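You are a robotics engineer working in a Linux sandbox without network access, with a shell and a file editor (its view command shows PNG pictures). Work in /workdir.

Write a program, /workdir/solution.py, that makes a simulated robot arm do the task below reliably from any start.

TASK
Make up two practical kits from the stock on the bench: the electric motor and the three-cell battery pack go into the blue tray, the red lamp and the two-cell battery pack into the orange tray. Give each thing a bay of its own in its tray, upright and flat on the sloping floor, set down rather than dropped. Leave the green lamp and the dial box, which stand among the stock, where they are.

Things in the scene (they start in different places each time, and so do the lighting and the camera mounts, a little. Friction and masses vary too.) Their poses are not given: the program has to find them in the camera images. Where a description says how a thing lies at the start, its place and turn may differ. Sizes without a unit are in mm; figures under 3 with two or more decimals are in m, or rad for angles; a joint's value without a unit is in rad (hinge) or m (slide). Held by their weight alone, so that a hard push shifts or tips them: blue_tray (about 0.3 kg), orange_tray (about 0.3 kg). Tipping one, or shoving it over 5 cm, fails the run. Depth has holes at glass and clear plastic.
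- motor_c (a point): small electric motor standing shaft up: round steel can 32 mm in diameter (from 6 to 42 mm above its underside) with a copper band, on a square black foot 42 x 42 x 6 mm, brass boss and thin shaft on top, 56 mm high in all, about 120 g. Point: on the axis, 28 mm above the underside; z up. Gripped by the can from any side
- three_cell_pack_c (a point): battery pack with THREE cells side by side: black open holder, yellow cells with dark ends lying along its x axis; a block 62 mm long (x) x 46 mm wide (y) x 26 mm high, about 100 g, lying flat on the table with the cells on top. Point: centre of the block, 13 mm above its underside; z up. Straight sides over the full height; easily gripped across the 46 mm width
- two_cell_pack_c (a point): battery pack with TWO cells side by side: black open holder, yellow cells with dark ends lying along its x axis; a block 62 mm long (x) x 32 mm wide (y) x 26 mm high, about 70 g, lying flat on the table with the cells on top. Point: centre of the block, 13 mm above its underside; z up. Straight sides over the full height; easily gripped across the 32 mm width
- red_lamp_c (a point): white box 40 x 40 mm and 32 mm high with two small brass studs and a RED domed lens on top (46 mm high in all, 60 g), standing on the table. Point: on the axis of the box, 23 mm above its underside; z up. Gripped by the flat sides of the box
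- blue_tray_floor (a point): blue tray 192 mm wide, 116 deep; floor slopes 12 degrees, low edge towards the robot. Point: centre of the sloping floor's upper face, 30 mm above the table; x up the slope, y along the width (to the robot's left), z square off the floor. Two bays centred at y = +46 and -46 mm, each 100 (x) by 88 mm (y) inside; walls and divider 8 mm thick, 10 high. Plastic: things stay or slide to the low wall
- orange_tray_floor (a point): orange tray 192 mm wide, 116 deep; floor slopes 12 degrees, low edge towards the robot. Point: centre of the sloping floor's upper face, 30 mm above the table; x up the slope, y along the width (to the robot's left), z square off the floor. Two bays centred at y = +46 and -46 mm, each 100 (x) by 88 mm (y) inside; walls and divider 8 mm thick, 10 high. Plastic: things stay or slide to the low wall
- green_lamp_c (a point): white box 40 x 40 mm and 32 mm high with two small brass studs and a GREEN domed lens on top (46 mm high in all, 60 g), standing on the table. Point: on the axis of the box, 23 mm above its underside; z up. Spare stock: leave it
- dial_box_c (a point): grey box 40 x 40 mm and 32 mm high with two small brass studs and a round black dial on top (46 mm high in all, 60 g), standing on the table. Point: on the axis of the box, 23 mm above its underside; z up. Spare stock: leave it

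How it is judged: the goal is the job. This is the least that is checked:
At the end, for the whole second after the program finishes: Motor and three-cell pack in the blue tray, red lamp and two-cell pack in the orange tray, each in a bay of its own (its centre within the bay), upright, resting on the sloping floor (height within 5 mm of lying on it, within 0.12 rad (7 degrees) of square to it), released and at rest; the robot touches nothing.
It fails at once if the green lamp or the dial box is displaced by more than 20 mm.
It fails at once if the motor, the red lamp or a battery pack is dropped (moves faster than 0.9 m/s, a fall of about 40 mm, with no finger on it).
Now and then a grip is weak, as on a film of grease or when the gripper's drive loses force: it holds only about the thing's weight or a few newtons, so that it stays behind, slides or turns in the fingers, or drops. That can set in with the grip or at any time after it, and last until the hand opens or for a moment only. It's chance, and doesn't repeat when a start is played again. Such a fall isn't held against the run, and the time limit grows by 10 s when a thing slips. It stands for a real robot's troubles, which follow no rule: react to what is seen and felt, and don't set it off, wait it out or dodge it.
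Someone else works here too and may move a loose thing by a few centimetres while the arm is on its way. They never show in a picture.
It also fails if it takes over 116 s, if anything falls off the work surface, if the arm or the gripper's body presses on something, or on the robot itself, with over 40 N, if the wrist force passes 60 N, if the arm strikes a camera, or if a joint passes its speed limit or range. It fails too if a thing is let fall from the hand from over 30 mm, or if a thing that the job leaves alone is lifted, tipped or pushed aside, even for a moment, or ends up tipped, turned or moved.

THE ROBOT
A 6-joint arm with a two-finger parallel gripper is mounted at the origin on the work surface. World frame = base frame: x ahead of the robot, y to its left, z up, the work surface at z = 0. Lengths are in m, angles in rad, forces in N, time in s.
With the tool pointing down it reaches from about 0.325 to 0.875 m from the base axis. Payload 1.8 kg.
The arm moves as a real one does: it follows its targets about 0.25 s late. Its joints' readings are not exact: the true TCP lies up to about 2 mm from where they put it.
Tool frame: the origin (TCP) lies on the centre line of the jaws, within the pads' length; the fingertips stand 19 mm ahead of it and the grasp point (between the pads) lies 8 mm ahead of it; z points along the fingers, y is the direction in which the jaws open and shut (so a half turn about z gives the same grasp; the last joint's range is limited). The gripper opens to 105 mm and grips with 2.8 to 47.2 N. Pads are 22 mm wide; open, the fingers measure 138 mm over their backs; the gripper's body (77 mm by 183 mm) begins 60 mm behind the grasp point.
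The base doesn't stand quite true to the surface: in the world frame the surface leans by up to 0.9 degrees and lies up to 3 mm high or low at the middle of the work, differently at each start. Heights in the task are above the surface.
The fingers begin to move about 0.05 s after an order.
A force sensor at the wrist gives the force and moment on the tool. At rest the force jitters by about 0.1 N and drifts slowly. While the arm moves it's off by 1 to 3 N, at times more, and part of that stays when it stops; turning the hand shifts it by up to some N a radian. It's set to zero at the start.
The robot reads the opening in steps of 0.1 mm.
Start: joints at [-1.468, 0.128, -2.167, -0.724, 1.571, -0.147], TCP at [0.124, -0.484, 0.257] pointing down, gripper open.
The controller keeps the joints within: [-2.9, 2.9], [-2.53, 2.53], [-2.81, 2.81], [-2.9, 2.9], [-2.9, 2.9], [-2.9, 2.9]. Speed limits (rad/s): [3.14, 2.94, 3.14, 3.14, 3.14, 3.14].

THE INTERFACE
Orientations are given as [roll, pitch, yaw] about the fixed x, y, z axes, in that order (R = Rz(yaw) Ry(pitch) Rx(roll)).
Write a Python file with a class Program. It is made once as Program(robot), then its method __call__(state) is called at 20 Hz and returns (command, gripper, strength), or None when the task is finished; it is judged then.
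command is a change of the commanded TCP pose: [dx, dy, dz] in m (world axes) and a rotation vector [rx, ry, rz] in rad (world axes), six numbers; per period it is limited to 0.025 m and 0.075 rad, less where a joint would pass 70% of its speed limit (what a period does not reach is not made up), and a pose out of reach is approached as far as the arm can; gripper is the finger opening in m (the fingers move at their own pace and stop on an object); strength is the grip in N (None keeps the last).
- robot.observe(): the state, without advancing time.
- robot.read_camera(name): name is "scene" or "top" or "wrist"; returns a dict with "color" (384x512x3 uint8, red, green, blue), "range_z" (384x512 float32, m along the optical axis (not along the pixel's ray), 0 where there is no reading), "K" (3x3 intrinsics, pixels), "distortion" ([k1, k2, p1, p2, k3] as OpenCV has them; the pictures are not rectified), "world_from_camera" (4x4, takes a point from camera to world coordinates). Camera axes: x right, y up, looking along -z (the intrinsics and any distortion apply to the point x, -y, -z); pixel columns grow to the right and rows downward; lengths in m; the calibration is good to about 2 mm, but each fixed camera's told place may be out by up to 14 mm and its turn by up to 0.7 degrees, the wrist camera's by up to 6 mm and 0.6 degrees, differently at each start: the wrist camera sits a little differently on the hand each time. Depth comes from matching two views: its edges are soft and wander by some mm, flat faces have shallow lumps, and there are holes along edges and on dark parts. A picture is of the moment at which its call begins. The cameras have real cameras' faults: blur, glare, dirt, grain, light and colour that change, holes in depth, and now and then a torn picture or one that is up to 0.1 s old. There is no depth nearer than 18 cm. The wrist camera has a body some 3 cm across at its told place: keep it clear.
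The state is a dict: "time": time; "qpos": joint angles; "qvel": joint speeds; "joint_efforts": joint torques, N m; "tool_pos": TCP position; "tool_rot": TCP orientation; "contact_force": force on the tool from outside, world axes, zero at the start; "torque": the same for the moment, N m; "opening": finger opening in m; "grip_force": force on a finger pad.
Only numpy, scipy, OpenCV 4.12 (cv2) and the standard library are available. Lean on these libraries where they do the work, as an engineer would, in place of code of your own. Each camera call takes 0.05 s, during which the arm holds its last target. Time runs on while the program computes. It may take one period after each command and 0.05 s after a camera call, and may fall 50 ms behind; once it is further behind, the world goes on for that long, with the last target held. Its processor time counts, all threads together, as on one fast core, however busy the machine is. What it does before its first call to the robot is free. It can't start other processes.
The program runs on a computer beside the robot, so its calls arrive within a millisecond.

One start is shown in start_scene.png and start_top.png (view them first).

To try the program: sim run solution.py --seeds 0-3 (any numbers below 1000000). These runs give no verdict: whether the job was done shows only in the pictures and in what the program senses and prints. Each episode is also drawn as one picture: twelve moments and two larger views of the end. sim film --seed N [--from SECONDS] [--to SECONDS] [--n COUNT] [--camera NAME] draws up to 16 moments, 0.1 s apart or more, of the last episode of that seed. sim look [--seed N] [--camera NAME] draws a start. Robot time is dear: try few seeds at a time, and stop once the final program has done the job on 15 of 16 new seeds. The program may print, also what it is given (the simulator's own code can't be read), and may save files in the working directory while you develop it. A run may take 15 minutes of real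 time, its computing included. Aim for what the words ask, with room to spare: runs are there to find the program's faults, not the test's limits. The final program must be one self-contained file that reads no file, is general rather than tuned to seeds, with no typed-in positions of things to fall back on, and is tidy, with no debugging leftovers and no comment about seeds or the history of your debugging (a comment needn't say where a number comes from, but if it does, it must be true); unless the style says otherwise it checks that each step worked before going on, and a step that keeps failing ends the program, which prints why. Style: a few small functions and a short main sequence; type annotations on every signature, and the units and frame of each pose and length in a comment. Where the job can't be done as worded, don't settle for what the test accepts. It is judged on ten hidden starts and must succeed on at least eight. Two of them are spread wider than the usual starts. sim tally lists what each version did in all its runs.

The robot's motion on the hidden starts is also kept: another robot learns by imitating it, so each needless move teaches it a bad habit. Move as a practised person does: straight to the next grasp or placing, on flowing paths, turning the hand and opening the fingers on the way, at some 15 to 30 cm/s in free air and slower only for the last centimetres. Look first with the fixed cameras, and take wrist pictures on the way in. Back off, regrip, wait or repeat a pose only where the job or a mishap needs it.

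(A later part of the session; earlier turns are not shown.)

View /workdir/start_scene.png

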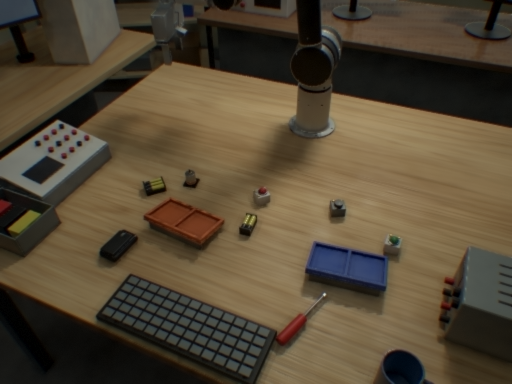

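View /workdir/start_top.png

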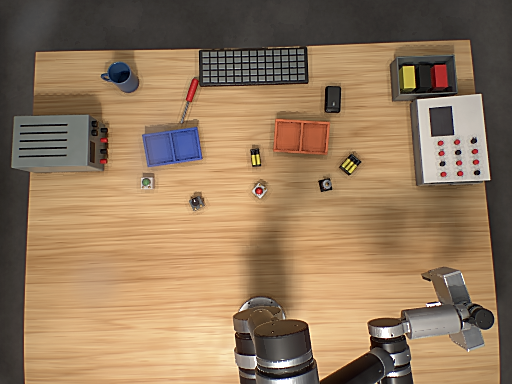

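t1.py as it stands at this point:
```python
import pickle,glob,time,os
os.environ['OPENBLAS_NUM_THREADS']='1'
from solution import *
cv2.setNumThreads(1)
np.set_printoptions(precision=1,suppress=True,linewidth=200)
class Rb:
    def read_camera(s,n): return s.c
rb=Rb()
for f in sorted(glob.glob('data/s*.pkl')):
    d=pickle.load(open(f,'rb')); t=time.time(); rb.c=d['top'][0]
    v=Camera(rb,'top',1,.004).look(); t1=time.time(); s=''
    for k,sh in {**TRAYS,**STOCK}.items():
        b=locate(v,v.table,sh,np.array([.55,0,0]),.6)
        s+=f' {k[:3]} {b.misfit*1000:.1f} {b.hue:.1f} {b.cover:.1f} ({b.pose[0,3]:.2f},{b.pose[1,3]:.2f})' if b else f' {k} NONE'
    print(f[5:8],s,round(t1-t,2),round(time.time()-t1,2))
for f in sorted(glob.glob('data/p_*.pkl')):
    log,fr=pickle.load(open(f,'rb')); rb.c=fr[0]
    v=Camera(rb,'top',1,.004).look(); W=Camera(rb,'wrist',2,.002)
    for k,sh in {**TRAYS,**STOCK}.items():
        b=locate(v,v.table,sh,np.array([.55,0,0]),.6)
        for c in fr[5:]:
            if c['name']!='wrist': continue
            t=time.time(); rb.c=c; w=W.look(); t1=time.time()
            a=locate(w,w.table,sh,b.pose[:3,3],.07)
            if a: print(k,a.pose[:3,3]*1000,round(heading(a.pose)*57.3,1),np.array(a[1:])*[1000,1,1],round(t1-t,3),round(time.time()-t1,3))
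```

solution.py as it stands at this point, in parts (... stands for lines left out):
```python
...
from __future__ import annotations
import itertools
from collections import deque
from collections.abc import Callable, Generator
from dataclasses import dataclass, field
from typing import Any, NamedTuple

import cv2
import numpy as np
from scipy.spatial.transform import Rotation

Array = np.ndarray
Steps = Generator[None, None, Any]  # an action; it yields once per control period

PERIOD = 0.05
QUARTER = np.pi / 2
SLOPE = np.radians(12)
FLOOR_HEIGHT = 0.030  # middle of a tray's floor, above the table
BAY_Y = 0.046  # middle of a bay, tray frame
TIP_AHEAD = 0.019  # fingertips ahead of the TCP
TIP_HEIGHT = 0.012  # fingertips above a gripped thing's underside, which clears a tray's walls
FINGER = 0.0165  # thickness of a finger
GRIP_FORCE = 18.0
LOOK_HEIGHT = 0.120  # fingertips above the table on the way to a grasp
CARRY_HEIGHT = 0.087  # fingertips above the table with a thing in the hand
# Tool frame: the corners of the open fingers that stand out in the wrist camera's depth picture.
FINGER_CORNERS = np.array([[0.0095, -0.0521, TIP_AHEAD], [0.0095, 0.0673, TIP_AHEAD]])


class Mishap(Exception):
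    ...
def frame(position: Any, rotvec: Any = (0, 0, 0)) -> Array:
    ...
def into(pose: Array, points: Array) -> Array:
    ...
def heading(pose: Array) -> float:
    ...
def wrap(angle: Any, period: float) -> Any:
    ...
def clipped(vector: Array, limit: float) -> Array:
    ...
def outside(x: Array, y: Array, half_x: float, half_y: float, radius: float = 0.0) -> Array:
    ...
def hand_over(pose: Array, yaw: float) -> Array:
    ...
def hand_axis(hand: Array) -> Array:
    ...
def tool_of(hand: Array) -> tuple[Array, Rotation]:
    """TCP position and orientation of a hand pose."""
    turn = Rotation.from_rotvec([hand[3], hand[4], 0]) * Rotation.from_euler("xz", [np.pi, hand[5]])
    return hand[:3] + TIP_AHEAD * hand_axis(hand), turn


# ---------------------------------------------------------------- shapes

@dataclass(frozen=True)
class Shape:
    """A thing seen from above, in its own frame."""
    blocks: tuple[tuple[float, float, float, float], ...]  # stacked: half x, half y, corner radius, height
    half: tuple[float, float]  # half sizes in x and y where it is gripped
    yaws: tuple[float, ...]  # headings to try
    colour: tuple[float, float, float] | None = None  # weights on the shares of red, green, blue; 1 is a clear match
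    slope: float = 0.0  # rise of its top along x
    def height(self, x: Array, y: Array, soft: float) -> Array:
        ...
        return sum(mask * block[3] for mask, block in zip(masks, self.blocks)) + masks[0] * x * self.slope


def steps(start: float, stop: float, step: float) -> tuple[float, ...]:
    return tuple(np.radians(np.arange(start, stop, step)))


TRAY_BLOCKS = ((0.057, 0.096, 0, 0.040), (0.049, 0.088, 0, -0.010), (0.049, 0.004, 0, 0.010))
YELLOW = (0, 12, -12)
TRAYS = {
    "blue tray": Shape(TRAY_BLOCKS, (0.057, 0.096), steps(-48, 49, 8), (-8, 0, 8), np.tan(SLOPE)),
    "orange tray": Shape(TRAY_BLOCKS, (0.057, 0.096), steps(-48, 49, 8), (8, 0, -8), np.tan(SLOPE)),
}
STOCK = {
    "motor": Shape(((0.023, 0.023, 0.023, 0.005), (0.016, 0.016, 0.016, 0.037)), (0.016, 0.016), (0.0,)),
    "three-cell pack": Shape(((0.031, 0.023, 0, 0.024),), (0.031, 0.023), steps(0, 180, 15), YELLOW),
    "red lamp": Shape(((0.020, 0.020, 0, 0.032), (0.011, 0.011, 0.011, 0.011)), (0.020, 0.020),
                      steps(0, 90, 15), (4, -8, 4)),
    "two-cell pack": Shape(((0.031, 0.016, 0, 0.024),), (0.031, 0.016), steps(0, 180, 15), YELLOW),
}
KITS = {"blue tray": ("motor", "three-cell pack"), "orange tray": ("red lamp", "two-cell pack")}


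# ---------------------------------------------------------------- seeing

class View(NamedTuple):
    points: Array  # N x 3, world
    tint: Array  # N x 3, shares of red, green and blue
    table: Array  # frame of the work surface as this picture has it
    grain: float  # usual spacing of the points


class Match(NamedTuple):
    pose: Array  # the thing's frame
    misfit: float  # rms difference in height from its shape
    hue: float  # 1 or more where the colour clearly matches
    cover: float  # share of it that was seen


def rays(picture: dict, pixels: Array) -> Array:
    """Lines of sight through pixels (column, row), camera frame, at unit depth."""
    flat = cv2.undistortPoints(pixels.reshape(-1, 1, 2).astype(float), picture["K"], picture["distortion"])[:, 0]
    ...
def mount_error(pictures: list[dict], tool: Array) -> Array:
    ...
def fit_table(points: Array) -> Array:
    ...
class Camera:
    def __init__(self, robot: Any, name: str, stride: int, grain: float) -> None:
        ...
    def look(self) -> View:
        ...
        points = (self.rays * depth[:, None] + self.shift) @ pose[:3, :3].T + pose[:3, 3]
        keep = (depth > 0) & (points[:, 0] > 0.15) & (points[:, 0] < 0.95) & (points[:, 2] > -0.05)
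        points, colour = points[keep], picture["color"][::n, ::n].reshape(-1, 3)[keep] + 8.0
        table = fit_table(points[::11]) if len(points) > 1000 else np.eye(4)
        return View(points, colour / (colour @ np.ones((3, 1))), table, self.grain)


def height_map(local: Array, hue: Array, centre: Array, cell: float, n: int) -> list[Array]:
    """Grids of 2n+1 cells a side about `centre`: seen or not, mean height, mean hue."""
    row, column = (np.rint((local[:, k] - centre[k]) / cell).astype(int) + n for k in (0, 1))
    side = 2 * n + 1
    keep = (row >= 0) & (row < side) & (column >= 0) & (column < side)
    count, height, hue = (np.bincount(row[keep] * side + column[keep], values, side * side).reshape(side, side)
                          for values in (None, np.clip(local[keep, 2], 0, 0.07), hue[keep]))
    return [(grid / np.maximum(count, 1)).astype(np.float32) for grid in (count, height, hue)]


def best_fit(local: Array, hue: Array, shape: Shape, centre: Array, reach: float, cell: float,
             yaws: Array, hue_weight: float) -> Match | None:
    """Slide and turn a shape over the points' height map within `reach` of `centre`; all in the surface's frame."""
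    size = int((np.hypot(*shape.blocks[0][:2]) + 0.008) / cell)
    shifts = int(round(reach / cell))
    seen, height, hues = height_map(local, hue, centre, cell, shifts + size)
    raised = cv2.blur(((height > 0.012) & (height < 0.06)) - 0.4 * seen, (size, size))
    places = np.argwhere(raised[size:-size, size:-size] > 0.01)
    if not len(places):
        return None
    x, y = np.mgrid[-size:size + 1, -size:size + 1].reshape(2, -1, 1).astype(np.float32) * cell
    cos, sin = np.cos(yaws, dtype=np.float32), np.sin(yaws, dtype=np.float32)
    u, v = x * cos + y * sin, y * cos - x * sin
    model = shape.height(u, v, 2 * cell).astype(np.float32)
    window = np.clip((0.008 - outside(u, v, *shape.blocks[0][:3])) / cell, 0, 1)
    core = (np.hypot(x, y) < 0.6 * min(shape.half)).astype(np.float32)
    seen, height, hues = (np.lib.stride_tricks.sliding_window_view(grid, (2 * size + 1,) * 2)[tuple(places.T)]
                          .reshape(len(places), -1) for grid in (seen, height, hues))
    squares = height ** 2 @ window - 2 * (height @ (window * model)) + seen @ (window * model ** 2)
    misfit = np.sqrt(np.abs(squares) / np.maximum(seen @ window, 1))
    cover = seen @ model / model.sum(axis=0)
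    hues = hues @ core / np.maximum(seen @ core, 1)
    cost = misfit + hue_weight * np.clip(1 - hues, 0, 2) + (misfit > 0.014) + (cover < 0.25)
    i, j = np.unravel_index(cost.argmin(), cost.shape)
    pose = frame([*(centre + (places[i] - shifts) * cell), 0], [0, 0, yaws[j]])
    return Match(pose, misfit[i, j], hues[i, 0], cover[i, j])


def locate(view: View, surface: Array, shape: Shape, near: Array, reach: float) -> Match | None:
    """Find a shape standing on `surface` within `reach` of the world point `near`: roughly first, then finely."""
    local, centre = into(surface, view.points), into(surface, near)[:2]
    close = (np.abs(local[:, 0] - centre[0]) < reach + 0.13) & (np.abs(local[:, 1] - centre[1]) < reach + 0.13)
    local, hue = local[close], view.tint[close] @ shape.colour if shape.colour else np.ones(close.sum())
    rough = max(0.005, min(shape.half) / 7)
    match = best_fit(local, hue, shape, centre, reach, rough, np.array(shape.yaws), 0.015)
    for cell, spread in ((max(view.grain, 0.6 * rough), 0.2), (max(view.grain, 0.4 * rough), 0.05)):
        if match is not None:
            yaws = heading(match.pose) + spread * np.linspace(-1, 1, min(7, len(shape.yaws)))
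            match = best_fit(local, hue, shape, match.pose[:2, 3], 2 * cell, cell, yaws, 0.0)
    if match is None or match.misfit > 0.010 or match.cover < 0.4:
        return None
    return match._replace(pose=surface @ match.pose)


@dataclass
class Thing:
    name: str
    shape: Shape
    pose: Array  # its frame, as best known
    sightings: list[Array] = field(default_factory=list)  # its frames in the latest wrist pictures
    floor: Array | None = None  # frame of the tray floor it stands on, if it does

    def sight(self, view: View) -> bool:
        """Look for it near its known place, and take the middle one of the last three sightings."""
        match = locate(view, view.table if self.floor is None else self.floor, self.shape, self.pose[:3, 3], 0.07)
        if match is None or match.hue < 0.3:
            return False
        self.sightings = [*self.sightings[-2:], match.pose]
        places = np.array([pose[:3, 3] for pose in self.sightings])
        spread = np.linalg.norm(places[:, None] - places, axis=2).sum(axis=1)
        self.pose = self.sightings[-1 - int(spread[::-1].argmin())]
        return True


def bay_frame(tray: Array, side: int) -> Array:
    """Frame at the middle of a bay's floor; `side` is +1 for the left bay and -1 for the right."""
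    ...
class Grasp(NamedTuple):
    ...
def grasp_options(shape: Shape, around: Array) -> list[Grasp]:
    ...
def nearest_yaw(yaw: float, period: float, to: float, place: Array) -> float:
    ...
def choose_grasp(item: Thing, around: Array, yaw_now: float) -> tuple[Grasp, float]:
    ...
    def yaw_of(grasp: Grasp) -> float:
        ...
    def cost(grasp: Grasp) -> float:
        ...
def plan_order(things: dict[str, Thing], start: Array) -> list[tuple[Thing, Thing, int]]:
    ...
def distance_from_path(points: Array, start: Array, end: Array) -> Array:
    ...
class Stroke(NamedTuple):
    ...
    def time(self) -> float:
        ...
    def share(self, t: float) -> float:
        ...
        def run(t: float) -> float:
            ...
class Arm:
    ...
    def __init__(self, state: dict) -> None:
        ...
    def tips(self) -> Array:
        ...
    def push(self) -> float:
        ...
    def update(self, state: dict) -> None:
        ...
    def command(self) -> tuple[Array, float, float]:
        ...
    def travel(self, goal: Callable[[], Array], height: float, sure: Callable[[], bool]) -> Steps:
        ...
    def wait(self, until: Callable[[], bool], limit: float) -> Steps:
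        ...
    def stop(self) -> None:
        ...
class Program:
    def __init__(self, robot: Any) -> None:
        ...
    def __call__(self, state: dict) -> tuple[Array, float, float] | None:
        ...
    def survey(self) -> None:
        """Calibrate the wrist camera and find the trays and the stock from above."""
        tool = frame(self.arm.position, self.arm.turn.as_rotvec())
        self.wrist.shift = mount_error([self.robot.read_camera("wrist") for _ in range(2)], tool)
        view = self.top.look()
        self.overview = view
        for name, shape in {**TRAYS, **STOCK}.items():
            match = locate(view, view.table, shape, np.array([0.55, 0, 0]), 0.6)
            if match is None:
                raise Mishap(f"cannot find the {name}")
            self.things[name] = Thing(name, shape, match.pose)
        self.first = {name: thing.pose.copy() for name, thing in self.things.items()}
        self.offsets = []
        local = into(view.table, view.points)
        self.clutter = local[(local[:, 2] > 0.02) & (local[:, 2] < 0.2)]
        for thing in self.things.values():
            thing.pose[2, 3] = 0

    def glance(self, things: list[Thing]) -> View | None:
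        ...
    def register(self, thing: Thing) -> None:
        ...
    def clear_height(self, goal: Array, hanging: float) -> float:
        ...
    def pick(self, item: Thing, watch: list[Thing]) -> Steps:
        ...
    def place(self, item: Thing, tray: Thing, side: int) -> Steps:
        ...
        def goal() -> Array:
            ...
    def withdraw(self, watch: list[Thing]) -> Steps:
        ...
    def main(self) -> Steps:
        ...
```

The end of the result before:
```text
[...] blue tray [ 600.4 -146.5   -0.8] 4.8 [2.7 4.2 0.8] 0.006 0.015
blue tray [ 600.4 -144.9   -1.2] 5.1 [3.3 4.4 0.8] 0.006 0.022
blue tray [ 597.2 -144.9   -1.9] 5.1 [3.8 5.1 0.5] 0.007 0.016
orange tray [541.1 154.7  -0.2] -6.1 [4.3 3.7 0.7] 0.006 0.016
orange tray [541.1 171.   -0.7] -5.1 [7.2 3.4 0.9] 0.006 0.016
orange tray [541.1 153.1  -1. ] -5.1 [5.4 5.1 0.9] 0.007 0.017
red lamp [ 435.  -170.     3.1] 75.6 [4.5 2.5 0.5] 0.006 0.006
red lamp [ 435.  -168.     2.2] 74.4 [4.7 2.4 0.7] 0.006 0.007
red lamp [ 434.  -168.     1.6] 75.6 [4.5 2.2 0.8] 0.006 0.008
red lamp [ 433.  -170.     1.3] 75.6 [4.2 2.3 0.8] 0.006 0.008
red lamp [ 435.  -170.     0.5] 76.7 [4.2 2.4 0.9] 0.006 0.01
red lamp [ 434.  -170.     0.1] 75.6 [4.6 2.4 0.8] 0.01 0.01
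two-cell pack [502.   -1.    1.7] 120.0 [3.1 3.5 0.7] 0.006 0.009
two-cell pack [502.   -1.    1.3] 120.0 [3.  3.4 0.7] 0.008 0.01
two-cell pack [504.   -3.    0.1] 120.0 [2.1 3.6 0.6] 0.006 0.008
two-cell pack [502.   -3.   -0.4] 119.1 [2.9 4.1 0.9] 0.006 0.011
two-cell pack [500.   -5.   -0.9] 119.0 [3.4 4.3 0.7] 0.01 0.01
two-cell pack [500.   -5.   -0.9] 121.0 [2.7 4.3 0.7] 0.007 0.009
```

```bash
cd /workdir; python3 - <<'E'
s=open('solution.py').read()
s=s.replace("core = (np.hypot(x, y) < 0.6 * min(shape.half)).astype(np.float32)","core = (outside(u, v, *shape.blocks[-1][:3]) < 0).astype(np.float32)")
s=s.replace("hues[i, 0]","hues[i, j]")
s=s.replace("(0.049, 0.088, 0, -0.010), (0.049, 0.004, 0, 0.010))","(0.049, 0.004, 0, 0.010), (0.049, 0.088, 0, -0.010))")
s=s.replace("YELLOW = (0, 12, -12)","YELLOW = (0, 20, -20)").replace("(-8, 0, 8)","(-12, 0, 12)").replace("(8, 0, -8)","(12, 0, -12)")
open('solution.py','w').write(s)
E
python3 t1.py | grep -E "s11|s13|tray"; cat > t3.py <<'E'
import pickle,glob,time,os
os.environ['OPENBLAS_NUM_THREADS']='1'
from solution import *
np.set_printoptions(precision=2,suppress=True,linewidth=200)
class Rb:
    def read_camera(s,n): return s.c
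rb=Rb()
for f in sorted(glob.glob('data/s*.pkl')):
    d=pickle.load(open(f,'rb')); 
    rb.c=d['top'][0]; v=Camera(rb,'top',1,.004).look()
    rb.c=d['scene'][0]; w=Camera(rb,'top',1,.004).look(); s=''
    for k,sh in {**TRAYS,**STOCK}.items():
        b=locate(w,w.table,sh,np.array([.55,0,0]),.6); a=locate(v,v.table,sh,np.array([.55,0,0]),.6)
        s+=f' {k[:3]} {b.misfit*1000:.1f} {b.hue:.1f} {b.cover:.1f} d={np.linalg.norm(a.pose[:2,3]-b.pose[:2,3])*1000 if a else -1:.0f}' if b else f' {k} NONE'
    print(f[5:8],s)
    # boxes
    local=into(v.table,v.points); sh=STOCK['red lamp']; hue=v.tint@sh.colour; o=[]
    for i in range(5):
        m=best_fit(local,hue,sh,np.array([.55,0]),.6,.005,np.array(sh.yaws),0); o.append((m.misfit*1000,m.hue)); k=np.hypot(*(local[:,:2]-m.pose[:2,3]).T)>.035; local=local[k]; hue=hue[k]
    print('      ',np.array(o).ravel())
E
python3 t3.py
```

```text
s11  blu 6.0 1.5 0.9 (0.68,-0.17) ora 6.3 1.4 0.8 (0.56,0.06) mot 7.1 1.0 1.0 (0.48,-0.12) thr 5.0 1.6 0.9 (0.40,0.30) red lamp NONE two 5.3 1.2 0.7 (0.54,0.37) 0.06 0.26
s13  blu 5.9 2.6 0.9 (0.52,0.26) ora 5.6 3.9 0.9 (0.70,-0.06) mot 5.4 1.0 0.8 (0.37,-0.33) thr 4.7 1.7 1.0 (0.38,0.33) red 7.5 1.3 0.9 (0.55,0.07) two 6.1 1.3 0.9 (0.52,0.48) 0.05 0.28
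orange tray [563.  -32.6   5.9] 7.0 [5.  1.3 0.4] 0.007 0.016
orange tray [561.4 -32.6   5.3] 8.0 [4.1 1.4 0.6] 0.007 0.02
orange tray [563.  -29.4   4.4] 7.0 [4.2 1.2 0.5] 0.008 0.017
orange tray [561.4 -16.3   3.7] 6.1 [7.  2.1 0.8] 0.007 0.026
orange tray [563.  -32.6   1.9] 8.0 [4.4 4.4 0.9] 0.006 0.02
orange tray [561.4 -35.8   0.8] 5.1 [4.8 4.6 0.6] 0.006 0.017
blue tray [ 597.2 -143.3   -0.2] 4.8 [2.4 6.7 0.7] 0.009 0.019
blue tray [ 597.2 -146.5   -0.6] 4.8 [3.5 6.1 0.9] 0.007 0.019
blue tray [ 602.1 -146.6   -0.7] 4.8 [2.9 6.8 0.6] 0.008 0.025
blue tray [ 600.4 -146.5   -0.8] 4.8 [2.7 6.7 0.8] 0.009 0.025
blue tray [ 600.4 -144.9   -1.2] 5.1 [3.3 6.5 0.8] 0.009 0.024
blue tray [ 597.2 -144.9   -1.9] 5.1 [3.8 7.4 0.5] 0.007 0.03
orange tray [541.1 154.7  -0.2] -6.1 [4.3 5.5 0.7] 0.006 0.017
orange tray [541.1 171.   -0.7] -5.1 [7.2 6.1 0.9] 0.006 0.018
orange tray [541.1 153.1  -1. ] -5.1 [5.4 7.1 0.9] 0.006 0.018
s02  blu 7.3 2.8 0.8 d=14 ora 7.4 4.6 0.7 d=8 mot 8.4 1.0 0.7 d=10 thr 6.2 2.5 0.7 d=621 red 7.4 0.9 0.8 d=10 two 4.6 2.6 0.8 d=9
       [ 5.13  0.66  6.63  1.53  8.49 -1.52  8.72  0.31 10.72  0.04]
s03  blu 6.7 4.1 0.8 d=14 ora 8.2 4.7 0.7 d=16 mot 9.2 1.0 0.7 d=15 thr 4.9 3.0 0.9 d=8 red 8.1 0.8 0.7 d=13 two 4.7 3.1 0.7 d=16
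       [ 5.71  1.62  5.83  0.14  5.99 -1.08  7.77  0.04 10.4   0.  ]
s04  blu 8.1 3.5 0.6 d=19 ora 6.6 3.2 0.9 d=18 mot 8.4 1.0 0.8 d=12 thr 5.0 2.1 0.7 d=10 red 7.3 0.9 0.7 d=16 two 5.1 2.0 0.8 d=15
       [ 6.01 -1.77  6.65 -0.01  6.68  2.08  7.36  0.22 10.61 -0.22]
s05  blu 6.9 3.0 0.8 d=30 ora 7.8 4.4 0.7 d=25 mot 9.0 1.0 0.8 d=25 thr 5.0 2.8 0.7 d=17 red 7.8 0.6 0.6 d=19 two 5.7 2.8 0.5 d=18
       [ 5.82  1.89  6.48 -1.63  7.7   0.05  8.63  0.05  9.95 -0.18]
s06  blu 8.3 5.7 0.8 d=30 ora 7.2 5.1 0.9 d=28 motor NONE thr 4.9 3.3 0.8 d=19 red 8.2 1.0 0.6 d=25 two 4.8 3.1 0.8 d=22
       [ 5.74  1.92  6.1  -1.91  6.43  0.1   9.03 -0.08  9.99 -0.54]
s07  blu 7.3 2.8 0.8 d=5 ora 6.9 3.1 0.8 d=0 mot 8.7 1.0 0.6 d=6 thr 5.4 2.2 0.7 d=10 red 7.2 0.8 0.6 d=10 two 5.0 1.6 0.8 d=6
       [ 5.52  1.49  5.69  0.19  5.94 -1.85  9.44  0.05 10.25 -0.24]
s08  blu 7.5 3.5 0.7 d=34 ora 7.2 4.1 0.8 d=33 mot 9.5 1.0 0.6 d=25 thr 5.2 2.3 0.5 d=702 red lamp NONE two 5.7 2.5 0.6 d=21
       [ 5.81 -1.47  5.86  0.17  7.2   1.25  8.86 -0.14 10.11 -0.19]
s09  blu 7.7 2.0 0.7 d=5 ora 7.0 3.6 0.9 d=5 mot 8.9 1.0 0.5 d=7 thr 5.0 1.9 0.7 d=11 red 7.7 1.0 0.7 d=15 two 5.3 2.4 0.7 d=11
       [ 5.7  -1.37  5.96  1.78  6.96  0.17  8.65  0.04 10.43 -0.04]
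s0_  blu 6.6 3.3 0.8 d=32 ora 7.9 4.0 0.7 d=32 mot 9.1 1.0 0.7 d=21 thr 5.3 2.0 0.8 d=21 red 7.3 0.8 0.7 d=20 two 4.8 2.5 0.8 d=25
       [ 6.2  -1.32  6.33  0.09  7.3   1.81 10.1  -0.59  7.89  1.49]
s10  blu 7.9 3.9 0.7 d=8 ora 6.3 3.9 0.9 d=10 mot 8.9 1.0 0.8 d=12 thr 5.0 2.9 0.8 d=15 red 8.2 0.7 0.6 d=10 two 5.7 2.4 0.7 d=10
       [ 5.15  0.05  6.15 -1.78  7.02  1.88  7.71  0.09 10.69 -0.8 ]
s11  blu 7.5 2.8 0.7 d=27 ora 7.2 3.8 0.8 d=17 mot 9.8 1.0 0.8 d=18 thr 4.2 2.7 0.8 d=11 red 7.4 0.7 0.6 d=-1 two 4.5 3.0 0.9 d=11
       [ 5.25 -0.85  5.75 -0.02  6.1   0.28  8.09 -0.05 10.56 -0.29]
s12  blu 7.1 2.8 0.8 d=20 ora 7.6 3.2 0.7 d=24 mot 8.2 1.0 0.8 d=14 thr 5.3 2.3 0.6 d=169 red 8.0 0.5 0.6 d=10 two 5.8 2.4 0.7 d=12
       [ 5.57 -1.94  6.09  0.05  6.83  1.42  8.13 -0.02 10.93 -0.12]
s13  blu 7.8 3.7 0.7 d=38 ora 7.7 3.8 0.8 d=41 mot 9.1 1.0 0.5 d=32 thr 5.0 2.5 0.8 d=27 red 7.2 0.7 0.7 d=27 two 5.5 2.1 0.9 d=19
       [ 5.79 -1.59  6.89  0.12  6.99  1.31  9.95  0.   10.07  0.04]
s14  blu 7.3 3.8 0.8 d=26 ora 6.9 4.6 0.9 d=17 motor NONE thr 4.1 3.1 0.9 d=7 red 7.2 0.7 0.7 d=11 two 5.0 3.5 0.7 d=11
       [ 5.55  0.01  5.57  1.29  7.84 -1.56  9.12  0.02 10.07 -0.75]
s15  blu 7.0 4.2 0.8 d=7 ora 8.2 4.3 0.7 d=13 mot 7.6 1.0 0.7 d=1 thr 4.9 2.7 0.7 d=4 red 6.8 0.9 0.7 d=10 two 4.4 3.1 0.8 d=6
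       [ 5.58 -1.63  6.64 -0.01  7.3   1.62  9.12 -0.03 10.26  0.01]
s16  blu 7.5 3.3 0.8 d=21 ora 8.0 2.9 0.6 d=3 mot 8.7 1.0 0.8 d=24 thr 4.9 2.1 0.8 d=25 red 8.0 0.6 0.7 d=25 two 5.7 1.7 0.7 d=21
       [ 5.38  0.01  5.81  1.73  8.01 -1.53  9.15 -0.07 10.29  0.12]
s17  blu 6.7 3.8 0.8 d=21 ora 7.6 4.6 0.8 d=28 mot 8.5 1.0 0.7 d=27 thr 5.3 3.1 0.6 d=32 red 8.2 0.8 0.7 d=25 two 6.2 2.7 0.6 d=29
       [ 6.33 -1.67  6.33  0.02  7.62  1.5  10.7   0.08 11.11 -0.01]
s18  blu 6.8 3.8 0.8 d=38 ora 7.6 3.9 0.7 d=41 mot 8.7 1.0 0.7 d=29 thr 5.2 2.2 0.7 d=30 red 7.0 0.8 0.4 d=32 two 4.9 2.7 0.7 d=32
       [ 5.11  0.05  6.17 -1.49  7.02  1.5  10.32  0.12 10.4  -0.07]
s19  blu 7.0 3.3 0.9 d=16 ora 7.4 4.2 0.8 d=20 mot 9.4 1.0 0.8 d=10 thr 4.9 1.9 0.9 d=1 red 7.1 0.6 0.7 d=5 two 5.2 2.6 0.7 d=6
       [ 5.25  0.1   5.38  1.11  6.52 -1.58 10.16 -0.68  8.94  0.28]
s1_  blu 7.7 3.9 0.7 d=35 ora 6.9 3.8 0.8 d=28 mot 7.7 1.0 0.8 d=27 thr 5.2 2.3 0.7 d=29 red 8.0 0.8 0.5 d=29 two 4.9 2.9 0.7 d=24
       [ 4.68  1.9   5.21  0.09  5.68 -1.83  8.49  0.25 10.79 -0.05]
s20  blu 7.0 4.1 0.8 d=14 ora 7.6 4.5 0.6 d=6 mot 8.5 1.0 0.6 d=6 thr 5.1 3.4 0.7 d=13 red 6.8 1.1 0.6 d=10 two 6.4 2.8 0.6 d=15
       [ 6.83 -0.01  7.67 -1.28  7.95  1.74 10.    0.   10.2   0.  ]
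s21  blu 7.7 3.3 0.7 d=28 ora 7.5 4.1 0.8 d=25 motor NONE thr 4.3 2.0 0.8 d=17 red 7.0 0.9 0.7 d=18 two 5.6 2.0 0.8 d=426
       [ 5.53  1.72  5.91 -2.02  6.81  0.03  9.22  0.01  9.95 -0.14]
```

```bash
cd /workdir; cat > t4.py <<'E'
import pickle,glob,time,os
from solution import *
np.set_printoptions(precision=2,suppress=True,linewidth=200)
class Rb:
    def read_camera(s,n): return s.c
rb=Rb(); ims=[]
for f,cen in zip(sorted(glob.glob('data/p_*.pkl')),([.563,-.032],[.541,.154])):
    log,fr=pickle.load(open(f,'rb')); W=Camera(rb,'wrist',2,.002); sh=TRAYS['orange tray']
    for c in fr[5:]:
        if c['name']!='wrist': continue
        rb.c=c; w=W.look(); a=locate(w,w.table,sh,np.r_[cen,0]+[.011,0,0],.07)
        if a and a.misfit>.0055:
            local=into(w.table,w.points); hue=w.tint@sh.colour
            for cell in (.0081,.005,.003):
                m=best_fit(local,hue,sh,np.array(cen),.04,cell,np.array(sh.yaws),0); print(cell,m.pose[:2,3]*1000,heading(m.pose),m[1:])
            s,h,_=height_map(local,hue,np.array(cen),.002,80)
            z=cv2.applyColorMap((h/.07*255).astype('u1'),cv2.COLORMAP_JET); z[s==0]=0
            ims.append(np.hstack([c['color'][...,::-1],cv2.resize(z,(384,384),interpolation=0)]))
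cv2.imwrite('a.png',np.vstack(ims))
E
python3 t4.py
```

View /workdir/a.png

```text
0.0081 [571.1 -23.9] 0.13962634015954636 (np.float32(0.0063597835), np.float32(2.0647595), np.float32(0.8342165))
0.005 [563. -32.] 0.13962634015954636 (np.float32(0.0056344653), np.float32(2.360228), np.float32(0.9020081))
0.003 [563. -32.] 0.13962634015954636 (np.float32(0.0049074227), np.float32(2.3783166), np.float32(0.8668353))
0.0081 [541.  145.9] -0.13962634015954636 (np.float32(0.00676594), np.float32(6.3082905), np.float32(0.96254784))
0.005 [541. 154.] -0.13962634015954636 (np.float32(0.0065466394), np.float32(6.26423), np.float32(0.94450504))
0.003 [541. 154.] -0.13962634015954636 (np.float32(0.0059385407), np.float32(6.2522717), np.float32(0.92586315))
```

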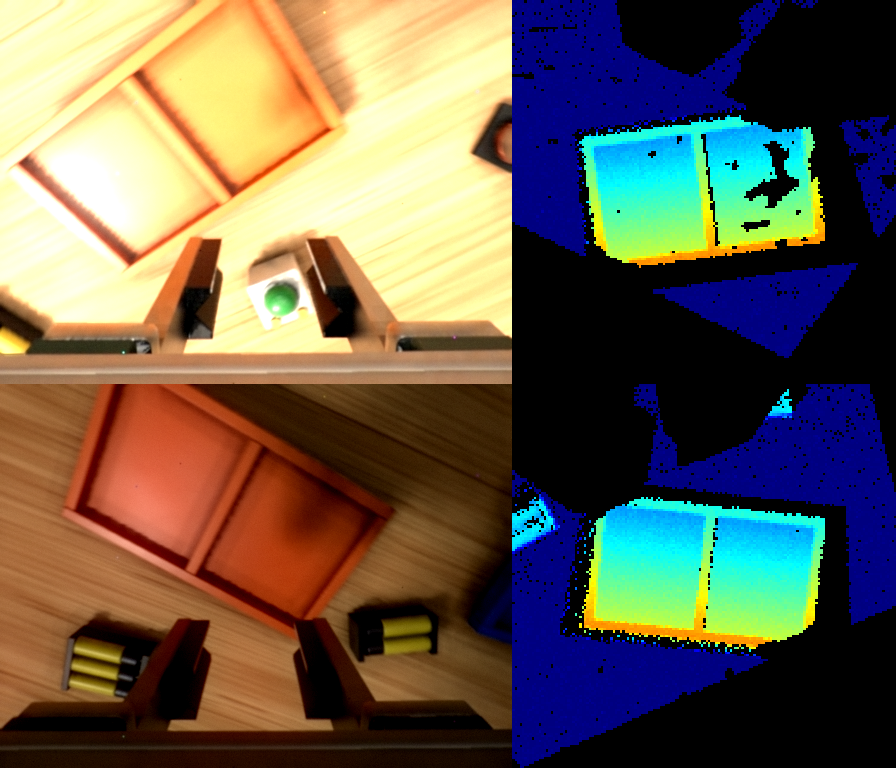

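```bash
cd /workdir; python3 - <<'E'
s=open('solution.py').read()
a=s.index("def height_map("); b=s.index("@dataclass\nclass Thing")
s=s[:a]+'''def height_map(local: Array, hue: Array, centre: Array, cell: float, n: int) -> list[Array]:
    """Grids of 2n+1 cells a side about `centre`: seen or not, mean height, mean hue."""
    row, column = (np.rint((local[:, k] - centre[k]) / cell).astype(int) + n for k in (0, 1))
    side = 2 * n + 1
    keep = (row >= 0) & (row < side) & (column >= 0) & (column < side)
    sums = [np.bincount(row[keep] * side + column[keep], values, side * side).reshape(side, side)
            for values in (None, np.clip(local[keep, 2], 0, 0.07), hue[keep])]
    return [(grid / np.maximum(sums[0], 1)).astype(np.float32) for grid in sums]


def slide(view: View, shape: Shape, centre: Array, reach: float, cell: float, yaws: Array,
          count: int = 1) -> list[Match]:
    """The `count` best places for a shape within `reach` of `centre`, in the frame that the view is in."""
    margin = max(0.008, 2 * cell)
    size, shifts = int((np.hypot(*shape.blocks[0][:2]) + margin) / cell), int(round(reach / cell))
    hue = view.tint @ shape.colour if shape.colour else np.ones(len(view.tint))
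    seen, height, hue = height_map(view.points, hue, centre, cell, shifts + size)
    raised = cv2.blur(((height > 0.012) & (height < 0.06)) - 0.4 * seen, (size, size))
    cells = np.argwhere(raised[size:-size, size:-size] > 0.01)
    seen, height, hue = (sliding_window_view(grid, (2 * size + 1,) * 2)[tuple(cells.T)]
                         .reshape(-1, (2 * size + 1) ** 2) for grid in (seen, height, hue))

    x, y = np.mgrid[-size:size + 1, -size:size + 1].reshape(2, -1, 1).astype(np.float32) * cell
    cos, sin = np.cos(yaws, dtype=np.float32), np.sin(yaws, dtype=np.float32)
    u, v = x * cos + y * sin, y * cos - x * sin
    model = shape.height(u, v, max(cell, view.blur)).astype(np.float32)
    window = (outside(u, v, *shape.blocks[0][:3]) < margin).astype(np.float32)
    crown = (outside(u, v, *shape.blocks[-1][:3]) < 0).astype(np.float32)

    squares = height ** 2 @ window - 2 * (height @ model) + seen @ model ** 2
    misfit = np.sqrt(np.abs(squares) / np.maximum(seen @ window, 1))
    cover, hue = seen @ model / model.sum(axis=0), hue @ crown / np.maximum(seen @ crown, 1)
    cost = misfit + 0.01 * np.clip(1 - hue, 0, 2)
    cost[(misfit > 0.014) | (cover < 0.25)] = np.inf
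    places, matches = centre + (cells - shifts) * cell, []
    while len(matches) < count and np.isfinite(cost).any():
        i, j = np.unravel_index(cost.argmin(), cost.shape)
        pose = frame([*places[i], 0], [0, 0, yaws[j]])
        matches.append(Match(pose, cost[i, j], misfit[i, j], hue[i, j], cover[i, j]))
        cost[np.linalg.norm(places - places[i], axis=1) < 0.03] = np.inf
    return matches


def locate(view: View, surface: Array, shape: Shape, near: Array, reach: float, count: int = 1) -> list[Match]:
    """The `count` best places on `surface` for a shape within `reach` of the world point `near`."""
    def about(view: View, centre: Array, reach: float) -> View:
        close = np.abs(view.points[:, :2] - centre).max(axis=1) < reach + 1.5 * max(shape.half) + 0.02
        return view._replace(points=view.points[close], tint=view.tint[close])

    centre, rough, found = into(surface, near)[:2], max(0.005, min(shape.half) / 8), []
    view = about(view._replace(points=into(surface, view.points)), centre, reach)
    for match in slide(view, shape, centre, reach, rough, np.array(shape.yaws), count):
        patch, fine = about(view, match.pose[:2, 3], 0.01), max(view.blur / 2.5, 0.4 * rough)
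        for spread in (0.2, 0.05):
            yaws = heading(match.pose) + spread * np.linspace(-1, 1, min(7, len(shape.yaws)))
            match, = slide(patch, shape, match.pose[:2, 3], 3 * fine, fine, yaws) or [match]
        found.append(match._replace(pose=surface @ match.pose))
    return found


def identify(view: View, shapes: dict[str, Shape]) -> dict[str, Array]:
    """Frames of things on the table: the choice of separate places for them that fits best as a whole."""
    options = [locate(view, view.table, shape, WORK_MIDDLE, 0.6, 3) for shape in shapes.values()]
    choices = sorted(itertools.product(*options), key=lambda choice: sum(match.cost for match in choice))
    for choice in choices:
        if pdist([match.pose[:2, 3] for match in choice]).min() > 0.025:
            return {name: match.pose for name, match in zip(shapes, choice)}
    raise Mishap(f"cannot make out all of: {', '.join(shapes)}")


'''+s[b:]
s=s.replace("from scipy.spatial.transform","from numpy.lib.stride_tricks import sliding_window_view\nfrom scipy.spatial.distance import pdist\nfrom scipy.spatial.transform")
s=s.replace("grain: float  # usual spacing of the points","blur: float  # length over which edges are smeared").replace("grain","blur")
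s=s.replace('2, 0.002)','2, 0.004)').replace('1, 0.004)','1, 0.010)')
s=s.replace("    misfit: float  # rms","    cost: float  # the misfit, with a charge for a wrong colour\n    misfit: float  # rms")
s=s.replace("GRIP_FORCE = 18.0","GRIP_FORCE = 18.0\nWORK_MIDDLE = np.array([0.55, 0, 0])  # middle of the part of the bench that the arm reaches")
s=s.replace('''    "red lamp": Shape(((0.020, 0.020, 0, 0.032), (0.011, 0.011, 0.011, 0.011)), (0.020, 0.020),
                      steps(0, 90, 15), (4, -8, 4)),
''','''    "red lamp": Shape(BOX_BLOCKS, (0.020, 0.020), steps(0, 90, 15), (4, -8, 4)),
    "green lamp": Shape(BOX_BLOCKS, (0.020, 0.020), steps(0, 90, 15), (-4, 8, -4)),
    "dial box": Shape(BOX_BLOCKS, (0.020, 0.020), steps(0, 90, 15)),
''').replace("YELLOW = (","BOX_BLOCKS = ((0.020, 0.020, 0, 0.032), (0.011, 0.011, 0.011, 0.011))\nYELLOW = (")
s=s.replace('''        match = locate(view, view.table if self.floor is None else self.floor, self.shape, self.pose[:3, 3], 0.07)
        if match is None or match.hue < 0.3:
            return False
''','''        found = locate(view, view.table if self.floor is None else self.floor, self.shape, self.pose[:3, 3], 0.07)
        if not found or not found[0].clear:
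            return False
        match = found[0]
''')
s=s.replace("    cover: float  # share of it that was seen\n",'''    cover: float  # share of it that was seen

    @property
    def clear(self) -> bool:
        return self.misfit < 0.008 and self.hue > 0.3 and self.cover > 0.45
''')
s=s.replace('''        for name, shape in {**TRAYS, **STOCK}.items():
            match = locate(view, view.table, shape, np.array([0.55, 0, 0]), 0.6)
            if match is None:
                raise Mishap(f"cannot find the {name}")
            self.things[name] = Thing(name, shape, match.pose)
''','''        for shapes in (TRAYS, STOCK):
            self.things |= {name: Thing(name, shapes[name], pose) for name, pose in identify(view, shapes).items()}
''')
open('solution.py','w').write(s)
E
cat > t1.py <<'E'
import pickle,glob,time,os
os.environ['OPENBLAS_NUM_THREADS']='1'
from solution import *
cv2.setNumThreads(1)
np.set_printoptions(precision=1,suppress=True,linewidth=200)
class Rb:
    def read_camera(s,n): return s.c
rb=Rb()
for f in sorted(glob.glob('data/s*.pkl')):
    d=pickle.load(open(f,'rb')); t=time.time(); rb.c=d['top'][0]
    v=Camera(rb,'top',1,.01).look(); t1=time.time()
    r=identify(v,TRAYS)|identify(v,STOCK); t2=time.time()
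    m=lambda a,b: locate(v,v.table,STOCK[a],r[b][:3,3],.01)
    mm=lambda a,b: (m(a,b)[0].cost*1000 if m(a,b) else 99)
    mar=lambda a,b: round(mm(a,b)+mm(b,a)-mm(a,a)-mm(b,b))
    print(f[5:8],' '.join(f'{k[:3]} ({p[0,3]:.2f},{p[1,3]:.2f})' for k,p in r.items()),round(t2-t1,2),mar('motor','dial box'),mar('red lamp','dial box'),mar('two-cell pack','three-cell pack'))
for f in sorted(glob.glob('data/p_*.pkl')):
    log,fr=pickle.load(open(f,'rb')); rb.c=fr[0]
    v=Camera(rb,'top',1,.01).look(); W=Camera(rb,'wrist',2,.004)
    r=identify(v,TRAYS)|identify(v,STOCK)
    for k,sh in {**TRAYS,**STOCK}.items():
        for c in fr[5:]:
            if c['name']!='wrist': continue
            t=time.time(); rb.c=c; w=W.look(); t1=time.time()
            a=locate(w,w.table,sh,r[k][:3,3],.07)
            if a and a[0].clear: a=a[0]; print(k,a.pose[:3,3]*1000,round(heading(a.pose)*57.3,1),np.array(a[2:])*[1000,1,1],round(t1-t,3),round(time.time()-t1,3), [round(b.misfit*1000) for o in STOCK.values() for b in locate(w,w.table,o,a.pose[:3,3],.01)])
E
python3 t1.py
```

```text
s02 blu (0.53,0.29) ora (0.68,-0.22) mot (0.49,-0.17) thr (0.48,-0.49) red (0.52,-0.04) gre (0.42,-0.22) dia (0.41,0.35) two (0.53,0.13) 0.67 8 4 5
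s03 blu (0.56,0.22) ora (0.58,-0.21) mot (0.39,-0.22) thr (0.58,-0.01) red (0.55,-0.36) gre (0.41,0.20) dia (0.48,0.38) two (0.41,-0.08) 0.61 6 9 7
s04 blu (0.64,-0.30) ora (0.67,0.25) mot (0.50,0.30) thr (0.48,-0.02) red (0.40,0.35) gre (0.47,-0.21) dia (0.46,-0.34) two (0.51,0.15) 0.6 6 10 6
s05 blu (0.65,0.25) ora (0.67,-0.13) mot (0.58,0.10) thr (0.47,-0.18) red (0.44,-0.41) gre (0.42,0.33) dia (0.48,0.20) two (0.42,-0.32) 0.6 9 10 6
s06 blu (0.65,-0.04) ora (0.60,0.25) mot (0.49,-0.42) thr (0.44,0.23) red (0.52,-0.17) gre (0.45,0.35) dia (0.48,-0.24) two (0.51,0.06) 0.63 9 9 7
s07 blu (0.70,-0.10) ora (0.61,0.18) mot (0.44,0.18) thr (0.50,-0.39) red (0.55,-0.21) gre (0.48,-0.06) dia (0.51,0.34) two (0.42,0.32) 0.62 10 8 7
s08 blu (0.59,-0.09) ora (0.68,0.14) mot (0.55,-0.30) thr (0.37,0.27) red (0.58,0.28) gre (0.45,-0.08) dia (0.47,0.08) two (0.48,-0.42) 0.62 8 8 6
s09 blu (0.60,-0.18) ora (0.67,0.22) mot (0.37,-0.23) thr (0.49,-0.07) red (0.36,0.31) gre (0.51,-0.41) dia (0.42,0.36) two (0.43,0.05) 0.61 9 9 7
s0_ blu (0.62,0.28) ora (0.57,-0.03) mot (0.46,-0.25) thr (0.42,0.39) red (0.61,-0.28) gre (0.44,-0.04) dia (0.45,0.28) two (0.50,0.18) 0.65 12 9 8
s10 blu (0.68,-0.20) ora (0.67,0.25) mot (0.53,-0.43) thr (0.51,0.17) red (0.43,-0.01) gre (0.49,-0.23) dia (0.51,-0.08) two (0.38,0.27) 0.65 6 10 5
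s11 blu (0.69,-0.17) ora (0.56,0.06) mot (0.48,-0.12) thr (0.40,0.30) red (0.44,-0.40) gre (0.43,0.04) dia (0.42,-0.17) two (0.54,0.37) 0.6 7 3 6
s12 blu (0.55,0.19) ora (0.64,-0.21) mot (0.49,-0.04) thr (0.42,0.19) red (0.49,-0.32) gre (0.45,0.03) dia (0.43,-0.18) two (0.36,0.36) 0.65 6 9 8
s13 blu (0.52,0.26) ora (0.71,-0.06) mot (0.37,-0.33) thr (0.38,0.33) red (0.55,0.07) gre (0.46,-0.37) dia (0.44,-0.02) two (0.52,0.48) 0.75 10 9 3
s14 blu (0.65,-0.05) ora (0.67,0.22) mot (0.36,0.24) thr (0.53,0.39) red (0.49,-0.17) gre (0.45,-0.30) dia (0.52,-0.25) two (0.43,0.04) 0.7 8 10 7
s15 blu (0.58,0.21) ora (0.59,-0.08) mot (0.48,0.05) thr (0.53,-0.29) red (0.38,0.23) gre (0.42,-0.16) dia (0.41,0.07) two (0.42,0.36) 0.67 10 10 6
s16 blu (0.57,0.11) ora (0.59,-0.30) mot (0.44,0.26) thr (0.45,-0.03) red (0.33,0.39) gre (0.41,-0.35) dia (0.46,-0.28) two (0.42,-0.14) 0.75 9 9 8
s17 blu (0.64,0.12) ora (0.67,-0.12) mot (0.44,0.30) thr (0.36,-0.22) red (0.39,0.15) gre (0.48,0.18) dia (0.44,-0.06) two (0.37,-0.32) 0.73 9 10 6
s18 blu (0.58,0.14) ora (0.69,-0.10) mot (0.48,0.01) thr (0.55,-0.16) red (0.39,-0.26) gre (0.52,0.41) dia (0.48,-0.35) two (0.40,0.23) 0.72 12 10 8
s19 blu (0.69,0.16) ora (0.72,-0.07) mot (0.57,-0.14) thr (0.55,0.30) red (0.43,0.07) gre (0.42,-0.10) dia (0.50,0.40) two (0.52,-0.33) 0.71 11 9 6
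s1_ blu (0.59,-0.14) ora (0.53,0.17) mot (0.50,0.39) thr (0.38,0.21) red (0.42,-0.15) gre (0.42,-0.35) dia (0.47,-0.25) two (0.49,0.01) 0.7 7 9 8
s20 blu (0.69,0.09) ora (0.54,-0.26) mot (0.58,-0.06) thr (0.39,0.24) red (0.47,0.17) gre (0.40,-0.29) dia (0.48,0.32) two (0.51,-0.43) 0.7 10 10 6
s21 blu (0.52,0.20) ora (0.69,-0.17) mot (0.55,-0.28) thr (0.51,0.03) red (0.39,0.20) gre (0.46,-0.22) dia (0.49,-0.09) two (0.58,0.44) 0.67 6 10 6
orange tray [560.3 -31.7   5.3] 8.0 [4.1 1.4 0.6] 0.007 0.032 []
orange tray [561.7 -31.7   4.4] 7.0 [4.6 1.2 0.5] 0.007 0.035 []
orange tray [560.3 -31.6   3.3] 7.0 [4.6 2.5 0.9] 0.006 0.036 []
orange tray [561.7 -31.6   1.9] 8.0 [4.5 4.4 1. ] 0.007 0.039 []
orange tray [563.1 -34.5   0.8] 6.7 [4.5 4.6 0.6] 0.007 0.04 []
motor [ 452.  -245.1    4.3] -14.3 [3.5 1.  0.7] 0.009 0.009 [3, 12, 9, 9, 9, 13]
motor [ 452.  -247.     2.6] -14.3 [3.  1.  0.8] 0.006 0.009 [3, 14, 9, 9, 9, 13]
motor [ 450.  -247.     1.3] -14.3 [3.8 1.  0.8] 0.006 0.009 [4, 14, 9, 9, 9, 14]
motor [ 450.  -248.     0.7] -14.3 [3.9 1.  0.8] 0.007 0.01 [4, 14, 8, 8, 8, 13]
motor [ 452.  -245.     0.3] -14.3 [3.8 1.  0.9] 0.006 0.011 [4, 14, 8, 8, 8, 13]
motor [ 452.  -245.     0.2] -14.3 [4.  1.  0.9] 0.006 0.01 [4, 14, 8, 8, 8, 13]
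motor [ 450.  -247.    -0.3] -14.3 [4.5 1.  0.8] 0.007 0.012 [5, 13, 9, 9, 9, 12]
red lamp [ 603.  -282.     0.4] 22.4 [4.2 1.5 0.6] 0.006 0.012 [11, 11, 4, 4, 4, 12]
red lamp [ 603. -278.    1.] 21.3 [3.4 1.5 0.9] 0.006 0.012 [11, 3, 3, 3, 14]
red lamp [ 603.  -278.     0.8] 22.5 [3.3 1.4 0.8] 0.006 0.012 [12, 12, 3, 3, 3, 11]
dial box [440.  280.    7.2] 1.7 [4.  1.  0.8] 0.006 0.01 [13, 4, 4, 4, 14]
two-cell pack [482.  183.    6.5] 23.3 [3.  1.6 0.8] 0.007 0.012 [13, 3, 12, 12, 12, 3]
two-cell pack [482.  182.    5.6] 23.3 [3.2 2.3 0.8] 0.007 0.015 [13, 7, 11, 11, 11, 3]
two-cell pack [484.  182.    5.1] 23.6 [2.8 2.2 0.9] 0.008 0.016 [13, 8, 13, 13, 12, 3]
blue tray [ 597.  -145.3   -0.2] 5.1 [2.4 6.7 0.7] 0.007 0.037 []
blue tray [ 597.  -145.3   -0.6] 5.1 [2.7 6.1 0.9] 0.006 0.036 []
blue tray [ 601.2 -145.3   -0.7] 4.8 [2.2 6.8 0.6] 0.006 0.032 []
blue tray [ 601.2 -145.3   -0.8] 3.8 [2.1 6.7 0.7] 0.006 0.042 []
blue tray [ 599.8 -145.3   -1.2] 4.8 [2.4 6.5 0.8] 0.006 0.039 []
blue tray [ 597.  -145.3   -1.9] 5.1 [3.4 7.4 0.5] 0.01 0.039 []
orange tray [541.7 156.8  -0.2] -7.0 [5.1 5.5 0.7] 0.006 0.035 []
orange tray [538.8 152.5  -0.8] -6.1 [5.1 6.3 0.9] 0.009 0.038 []
orange tray [538.8 152.5  -1. ] -6.1 [5.2 7.1 0.9] 0.007 0.045 []
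red lamp [ 435.  -170.     3.1] 75.6 [4.4 2.6 0.5] 0.008 0.012 [12, 10, 4, 4, 4, 13]
red lamp [ 435.  -168.     2.2] 74.4 [4.5 2.5 0.7] 0.006 0.011 [14, 9, 5, 5, 5, 14]
red lamp [ 433.  -168.     1.6] 75.6 [4.4 2.4 0.8] 0.007 0.013 [14, 11, 4, 4, 4, 14]
red lamp [ 432.  -170.     1.3] 75.6 [4.2 2.6 0.8] 0.007 0.012 [14, 10, 4, 4, 4, 13]
red lamp [ 435.  -170.     0.5] 76.7 [4.1 2.6 0.9] 0.006 0.012 [10, 4, 4, 4, 14]
red lamp [ 434.  -170.     0.1] 75.6 [4.5 2.5 0.8] 0.006 0.012 [13, 10, 5, 5, 5, 13]
green lamp [ 438.  -365.     2.2] -1.7 [4.3 3.9 0.8] 0.008 0.013 [14, 10, 4, 4, 4, 14]
green lamp [ 436.  -365.     1.2] -2.9 [4.4 3.4 0.9] 0.009 0.011 [12, 4, 4, 4, 13]
green lamp [ 435.  -365.     0.5] -1.7 [3.6 3.7 0.8] 0.006 0.013 [14, 11, 4, 4, 4, 14]
green lamp [ 435.  -365.     0.2] -2.9 [4.5 3.5 0.7] 0.006 0.011 [13, 10, 5, 5, 5, 13]
dial box [ 483.  -262.     2.2] 21.4 [4.3 1.  0.6] 0.007 0.011 [12, 9, 4, 4, 4, 13]
dial box [ 483.  -262.     1.2] 21.3 [4.  1.  0.8] 0.007 0.011 [14, 11, 4, 4, 4, 13]
dial box [ 482.  -262.     0.5] 19.0 [4.2 1.  0.8] 0.007 0.015 [14, 12, 4, 4, 4, 13]
dial box [ 482.  -263.     0.2] 20.2 [4.4 1.  0.8] 0.006 0.012 [14, 12, 4, 4, 4, 13]
dial box [ 484.9 -262.    -0.2] 20.2 [5.2 1.  0.9] 0.007 0.013 [11, 5, 5, 5, 13]
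dial box [ 484.9 -263.    -0.2] 21.3 [5.  1.  0.9] 0.007 0.013 [12, 5, 5, 5, 13]
dial box [ 485.  -263.    -0.6] 21.3 [5.1 1.  0.9] 0.008 0.014 [14, 11, 5, 5, 5, 13]
two-cell pack [503.   -2.    1.7] 120.0 [2.4 4.  0.6] 0.006 0.013 [13, 6, 13, 11, 11, 2]
two-cell pack [503.   -2.    1.3] 120.0 [2.3 4.2 0.7] 0.006 0.012 [13, 8, 13, 11, 11, 2]
two-cell pack [504.   -3.    0.1] 120.0 [2.1 5.1 0.6] 0.006 0.015 [11, 9, 11, 11, 11, 2]
two-cell pack [501.   -2.   -0.4] 119.1 [3.2 4.4 0.9] 0.006 0.016 [13, 8, 13, 12, 12, 3]
two-cell pack [501.   -5.   -0.9] 118.1 [3.3 4.3 0.8] 0.006 0.015 [13, 6, 14, 12, 11, 3]
two-cell pack [501.   -5.   -0.9] 120.0 [2.8 4.3 0.7] 0.006 0.012 [13, 3, 14, 12, 11, 3]
```

```bash
cd /workdir; sed -i 's/cost = misfit + 0.01 \* np.clip(1 - hue, 0, 2)/cost = misfit + 0.003 * (1 - cover) + 0.01 * np.clip(1 - hue, 0, 2)/' solution.py
cat > devtail.py <<'E'

import pickle, os, time as _time
np.set_printoptions(precision=1, suppress=True, linewidth=200)
_P = Program
class _Rob:
    def __init__(s, r): s.r, s.fr = r, []
    def observe(s): return s.r.observe()
    def read_camera(s, n):
        c = s.r.read_camera(n); s.fr.append(dict(c, name=n, t=_NOW[0], st=_NOW[1])); return c
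_NOW = [0, None]
_sight = Thing.sight
def _s(self, view, *a, **k):
    ok = _sight(self, view, *a, **k)
    if VERBOSE: print(f'  {_NOW[0]:.2f} see {self.name} {ok}', self.sightings[-1][:3, 3]*1000 if ok else '', round(heading(self.sightings[-1])*57.3) if ok else '')
    return ok
Thing.sight = _s
VERBOSE = False
def _wrapgen(name):
    f = getattr(_P, name)
    def g(self, *a, **k):
        t0 = _NOW[0]
        try:
            r = yield from f(self, *a, **k)
        except Mishap as m:
            print(f'{t0:.1f}-{_NOW[0]:.1f} {name} {getattr(a[0],"name","")} MISHAP {m}'); raise
        if VERBOSE or name not in ('pick','place','withdraw'): print(f'{t0:.1f}-{_NOW[0]:.1f} {name} {getattr(a[0],"name","")}', r if r is not None else '')
        return r
    setattr(_P, name, g)
for _n in ('pick', 'place', 'withdraw', 'search', 'turn_up'):
    if hasattr(_P, _n): _wrapgen(_n)
class Program(_P):
    def __init__(s, robot):
        s.rb = _Rob(robot); s.log = []; super().__init__(s.rb)
    def __call__(s, st):
        _NOW[:] = st['time'], st
        o = super().__call__(st)
        o = s.tamper(st, o)
        s.log.append((st, s.arm.hand.copy(), s.arm.opening))
        if o is None:
            print('end', round(st['time'],1), [(t.name[:5], len(t.sightings), (into(t.floor, t.pose[:3, 3])*1000).round().tolist()) for t in s.things.values() if t.floor is not None])
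            fn = f'data/r_{int(_time.time())%100000}_{os.getpid()}.pkl'; print(fn)
            pickle.dump((s.log, s.rb.fr), open(fn, 'wb'))
        return o
    def tamper(s, st, o): return o
E
cat > mk.sh <<'E'
cat solution.py devtail.py > dev.py
[ -n "$1" ] && echo "$1" >> dev.py
true
E
sh mk.sh "VERBOSE=True"; sim run dev.py --seeds 0
```

```text
seed 0: ran (18.32 s, 0.38 s of it while the program computed)
  peaks (forces smoothed over 0.04 s; joint_speed as a share of its limit): {'wrist_N': 6.52, 'joint_speed': 0.41}
  printed:
      1.93 see motor False  
      2.08 see motor False  
      2.23 see motor True [ 455.  -246.1    1.7] -14
      2.38 see motor True [ 455.  -246.1    1.2] -14
      2.52 see motor True [ 455.  -246.1    0.8] -14
      2.67 see motor True [ 455.  -246.1    0.5] -14
      2.83 see motor True [ 453.  -246.     0.4] -14
    0.0-3.7 pick motor Grasp(turn=np.float64(2.0943951023931953), width=0.032, opening=0.057999999999999996, room=np.float64(0.05))
    3.7-4.0 place motor 
      6.67 see three-cell pack False  
      6.83 see three-cell pack False  
      6.97 see three-cell pack True [410.  393.9   6.6] 166
      7.12 see three-cell pack True [410.  393.9   6.2] 166
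      7.28 see three-cell pack True [410.  393.9   6. ] 166
      7.42 see three-cell pack True [410.  393.9   5.8] 166
      7.58 see three-cell pack True [410.  393.9   5.6] 166
      7.72 see three-cell pack True [410.  393.9   5.6] 166
    4.0-8.4 pick three-cell pack Grasp(turn=0.0, width=0.046, opening=0.072, room=np.float64(0.03952910307794944))
    8.4-8.7 place three-cell pack 
      9.93 see two-cell pack True [485.  184.    2.2] 23
      10.07 see two-cell pack True [485.  184.    2.7] 23
      10.22 see two-cell pack True [485.  184.    3.2] 24
      10.38 see two-cell pack True [485.  184.    3.6] 23
      10.53 see two-cell pack True [485.  183.9   3.8] 23
      10.68 see two-cell pack True [485.  183.9   3.9] 23
      10.82 see two-cell pack True [485.  183.9   3.8] 23
      10.97 see two-cell pack True [485.  183.9   3.8] 23
    8.7-11.7 pick two-cell pack Grasp(turn=0.0, width=0.032, opening=0.057999999999999996, room=np.float64(0.037573239261497804))
    11.7-11.9 place two-cell pack 
      12.88 see two-cell pack False  
      13.03 see two-cell pack False  
      13.18 see two-cell pack False  
      13.32 see two-cell pack False  
      13.47 see two-cell pack False  
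      13.62 see two-cell pack False  
      13.78 see two-cell pack False  
      13.93 see two-cell pack False  
      14.07 see red lamp True [ 605.  -282.    -1.6] 21
      14.07 see two-cell pack False  
      14.22 see red lamp True [ 605.  -282.    -1.2] 21
      14.38 see red lamp True [ 605.  -282.    -0.8] 21
      14.53 see red lamp True [ 605.  -282.    -0.4] 24
      14.68 see red lamp True [ 605.  -282.    -0.2] 21
      14.82 see red lamp True [ 603.  -282.    -0.2] 22
    11.9-15.7 pick red lamp Grasp(turn=0.0, width=0.04, opening=0.066, room=np.float64(0.05))
    15.7-16.0 place red lamp 
    16.0-17.0 withdraw  
    [('motor', 0, array([0., 0., 0.])), ('three-cell pack', 0, array([0., 0., 0.])), ('two-cell pack', 0, array([0., 0., 0.])), ('red lamp', 0, array([0., 0., 0.]))]
    end 17.0 [('motor', 0, [0.0, 0.0, 0.0]), ('three', 0, [0.0, 0.0, 0.0]), ('red l', 0, [0.0, 0.0, 0.0]), ('two-c', 0, [0.0, 0.0, 0.0])]
    data/r_17723_11555.pkl
seed 0 drawn, picture: /workdir/pics/film_25_0.png
1 run
```

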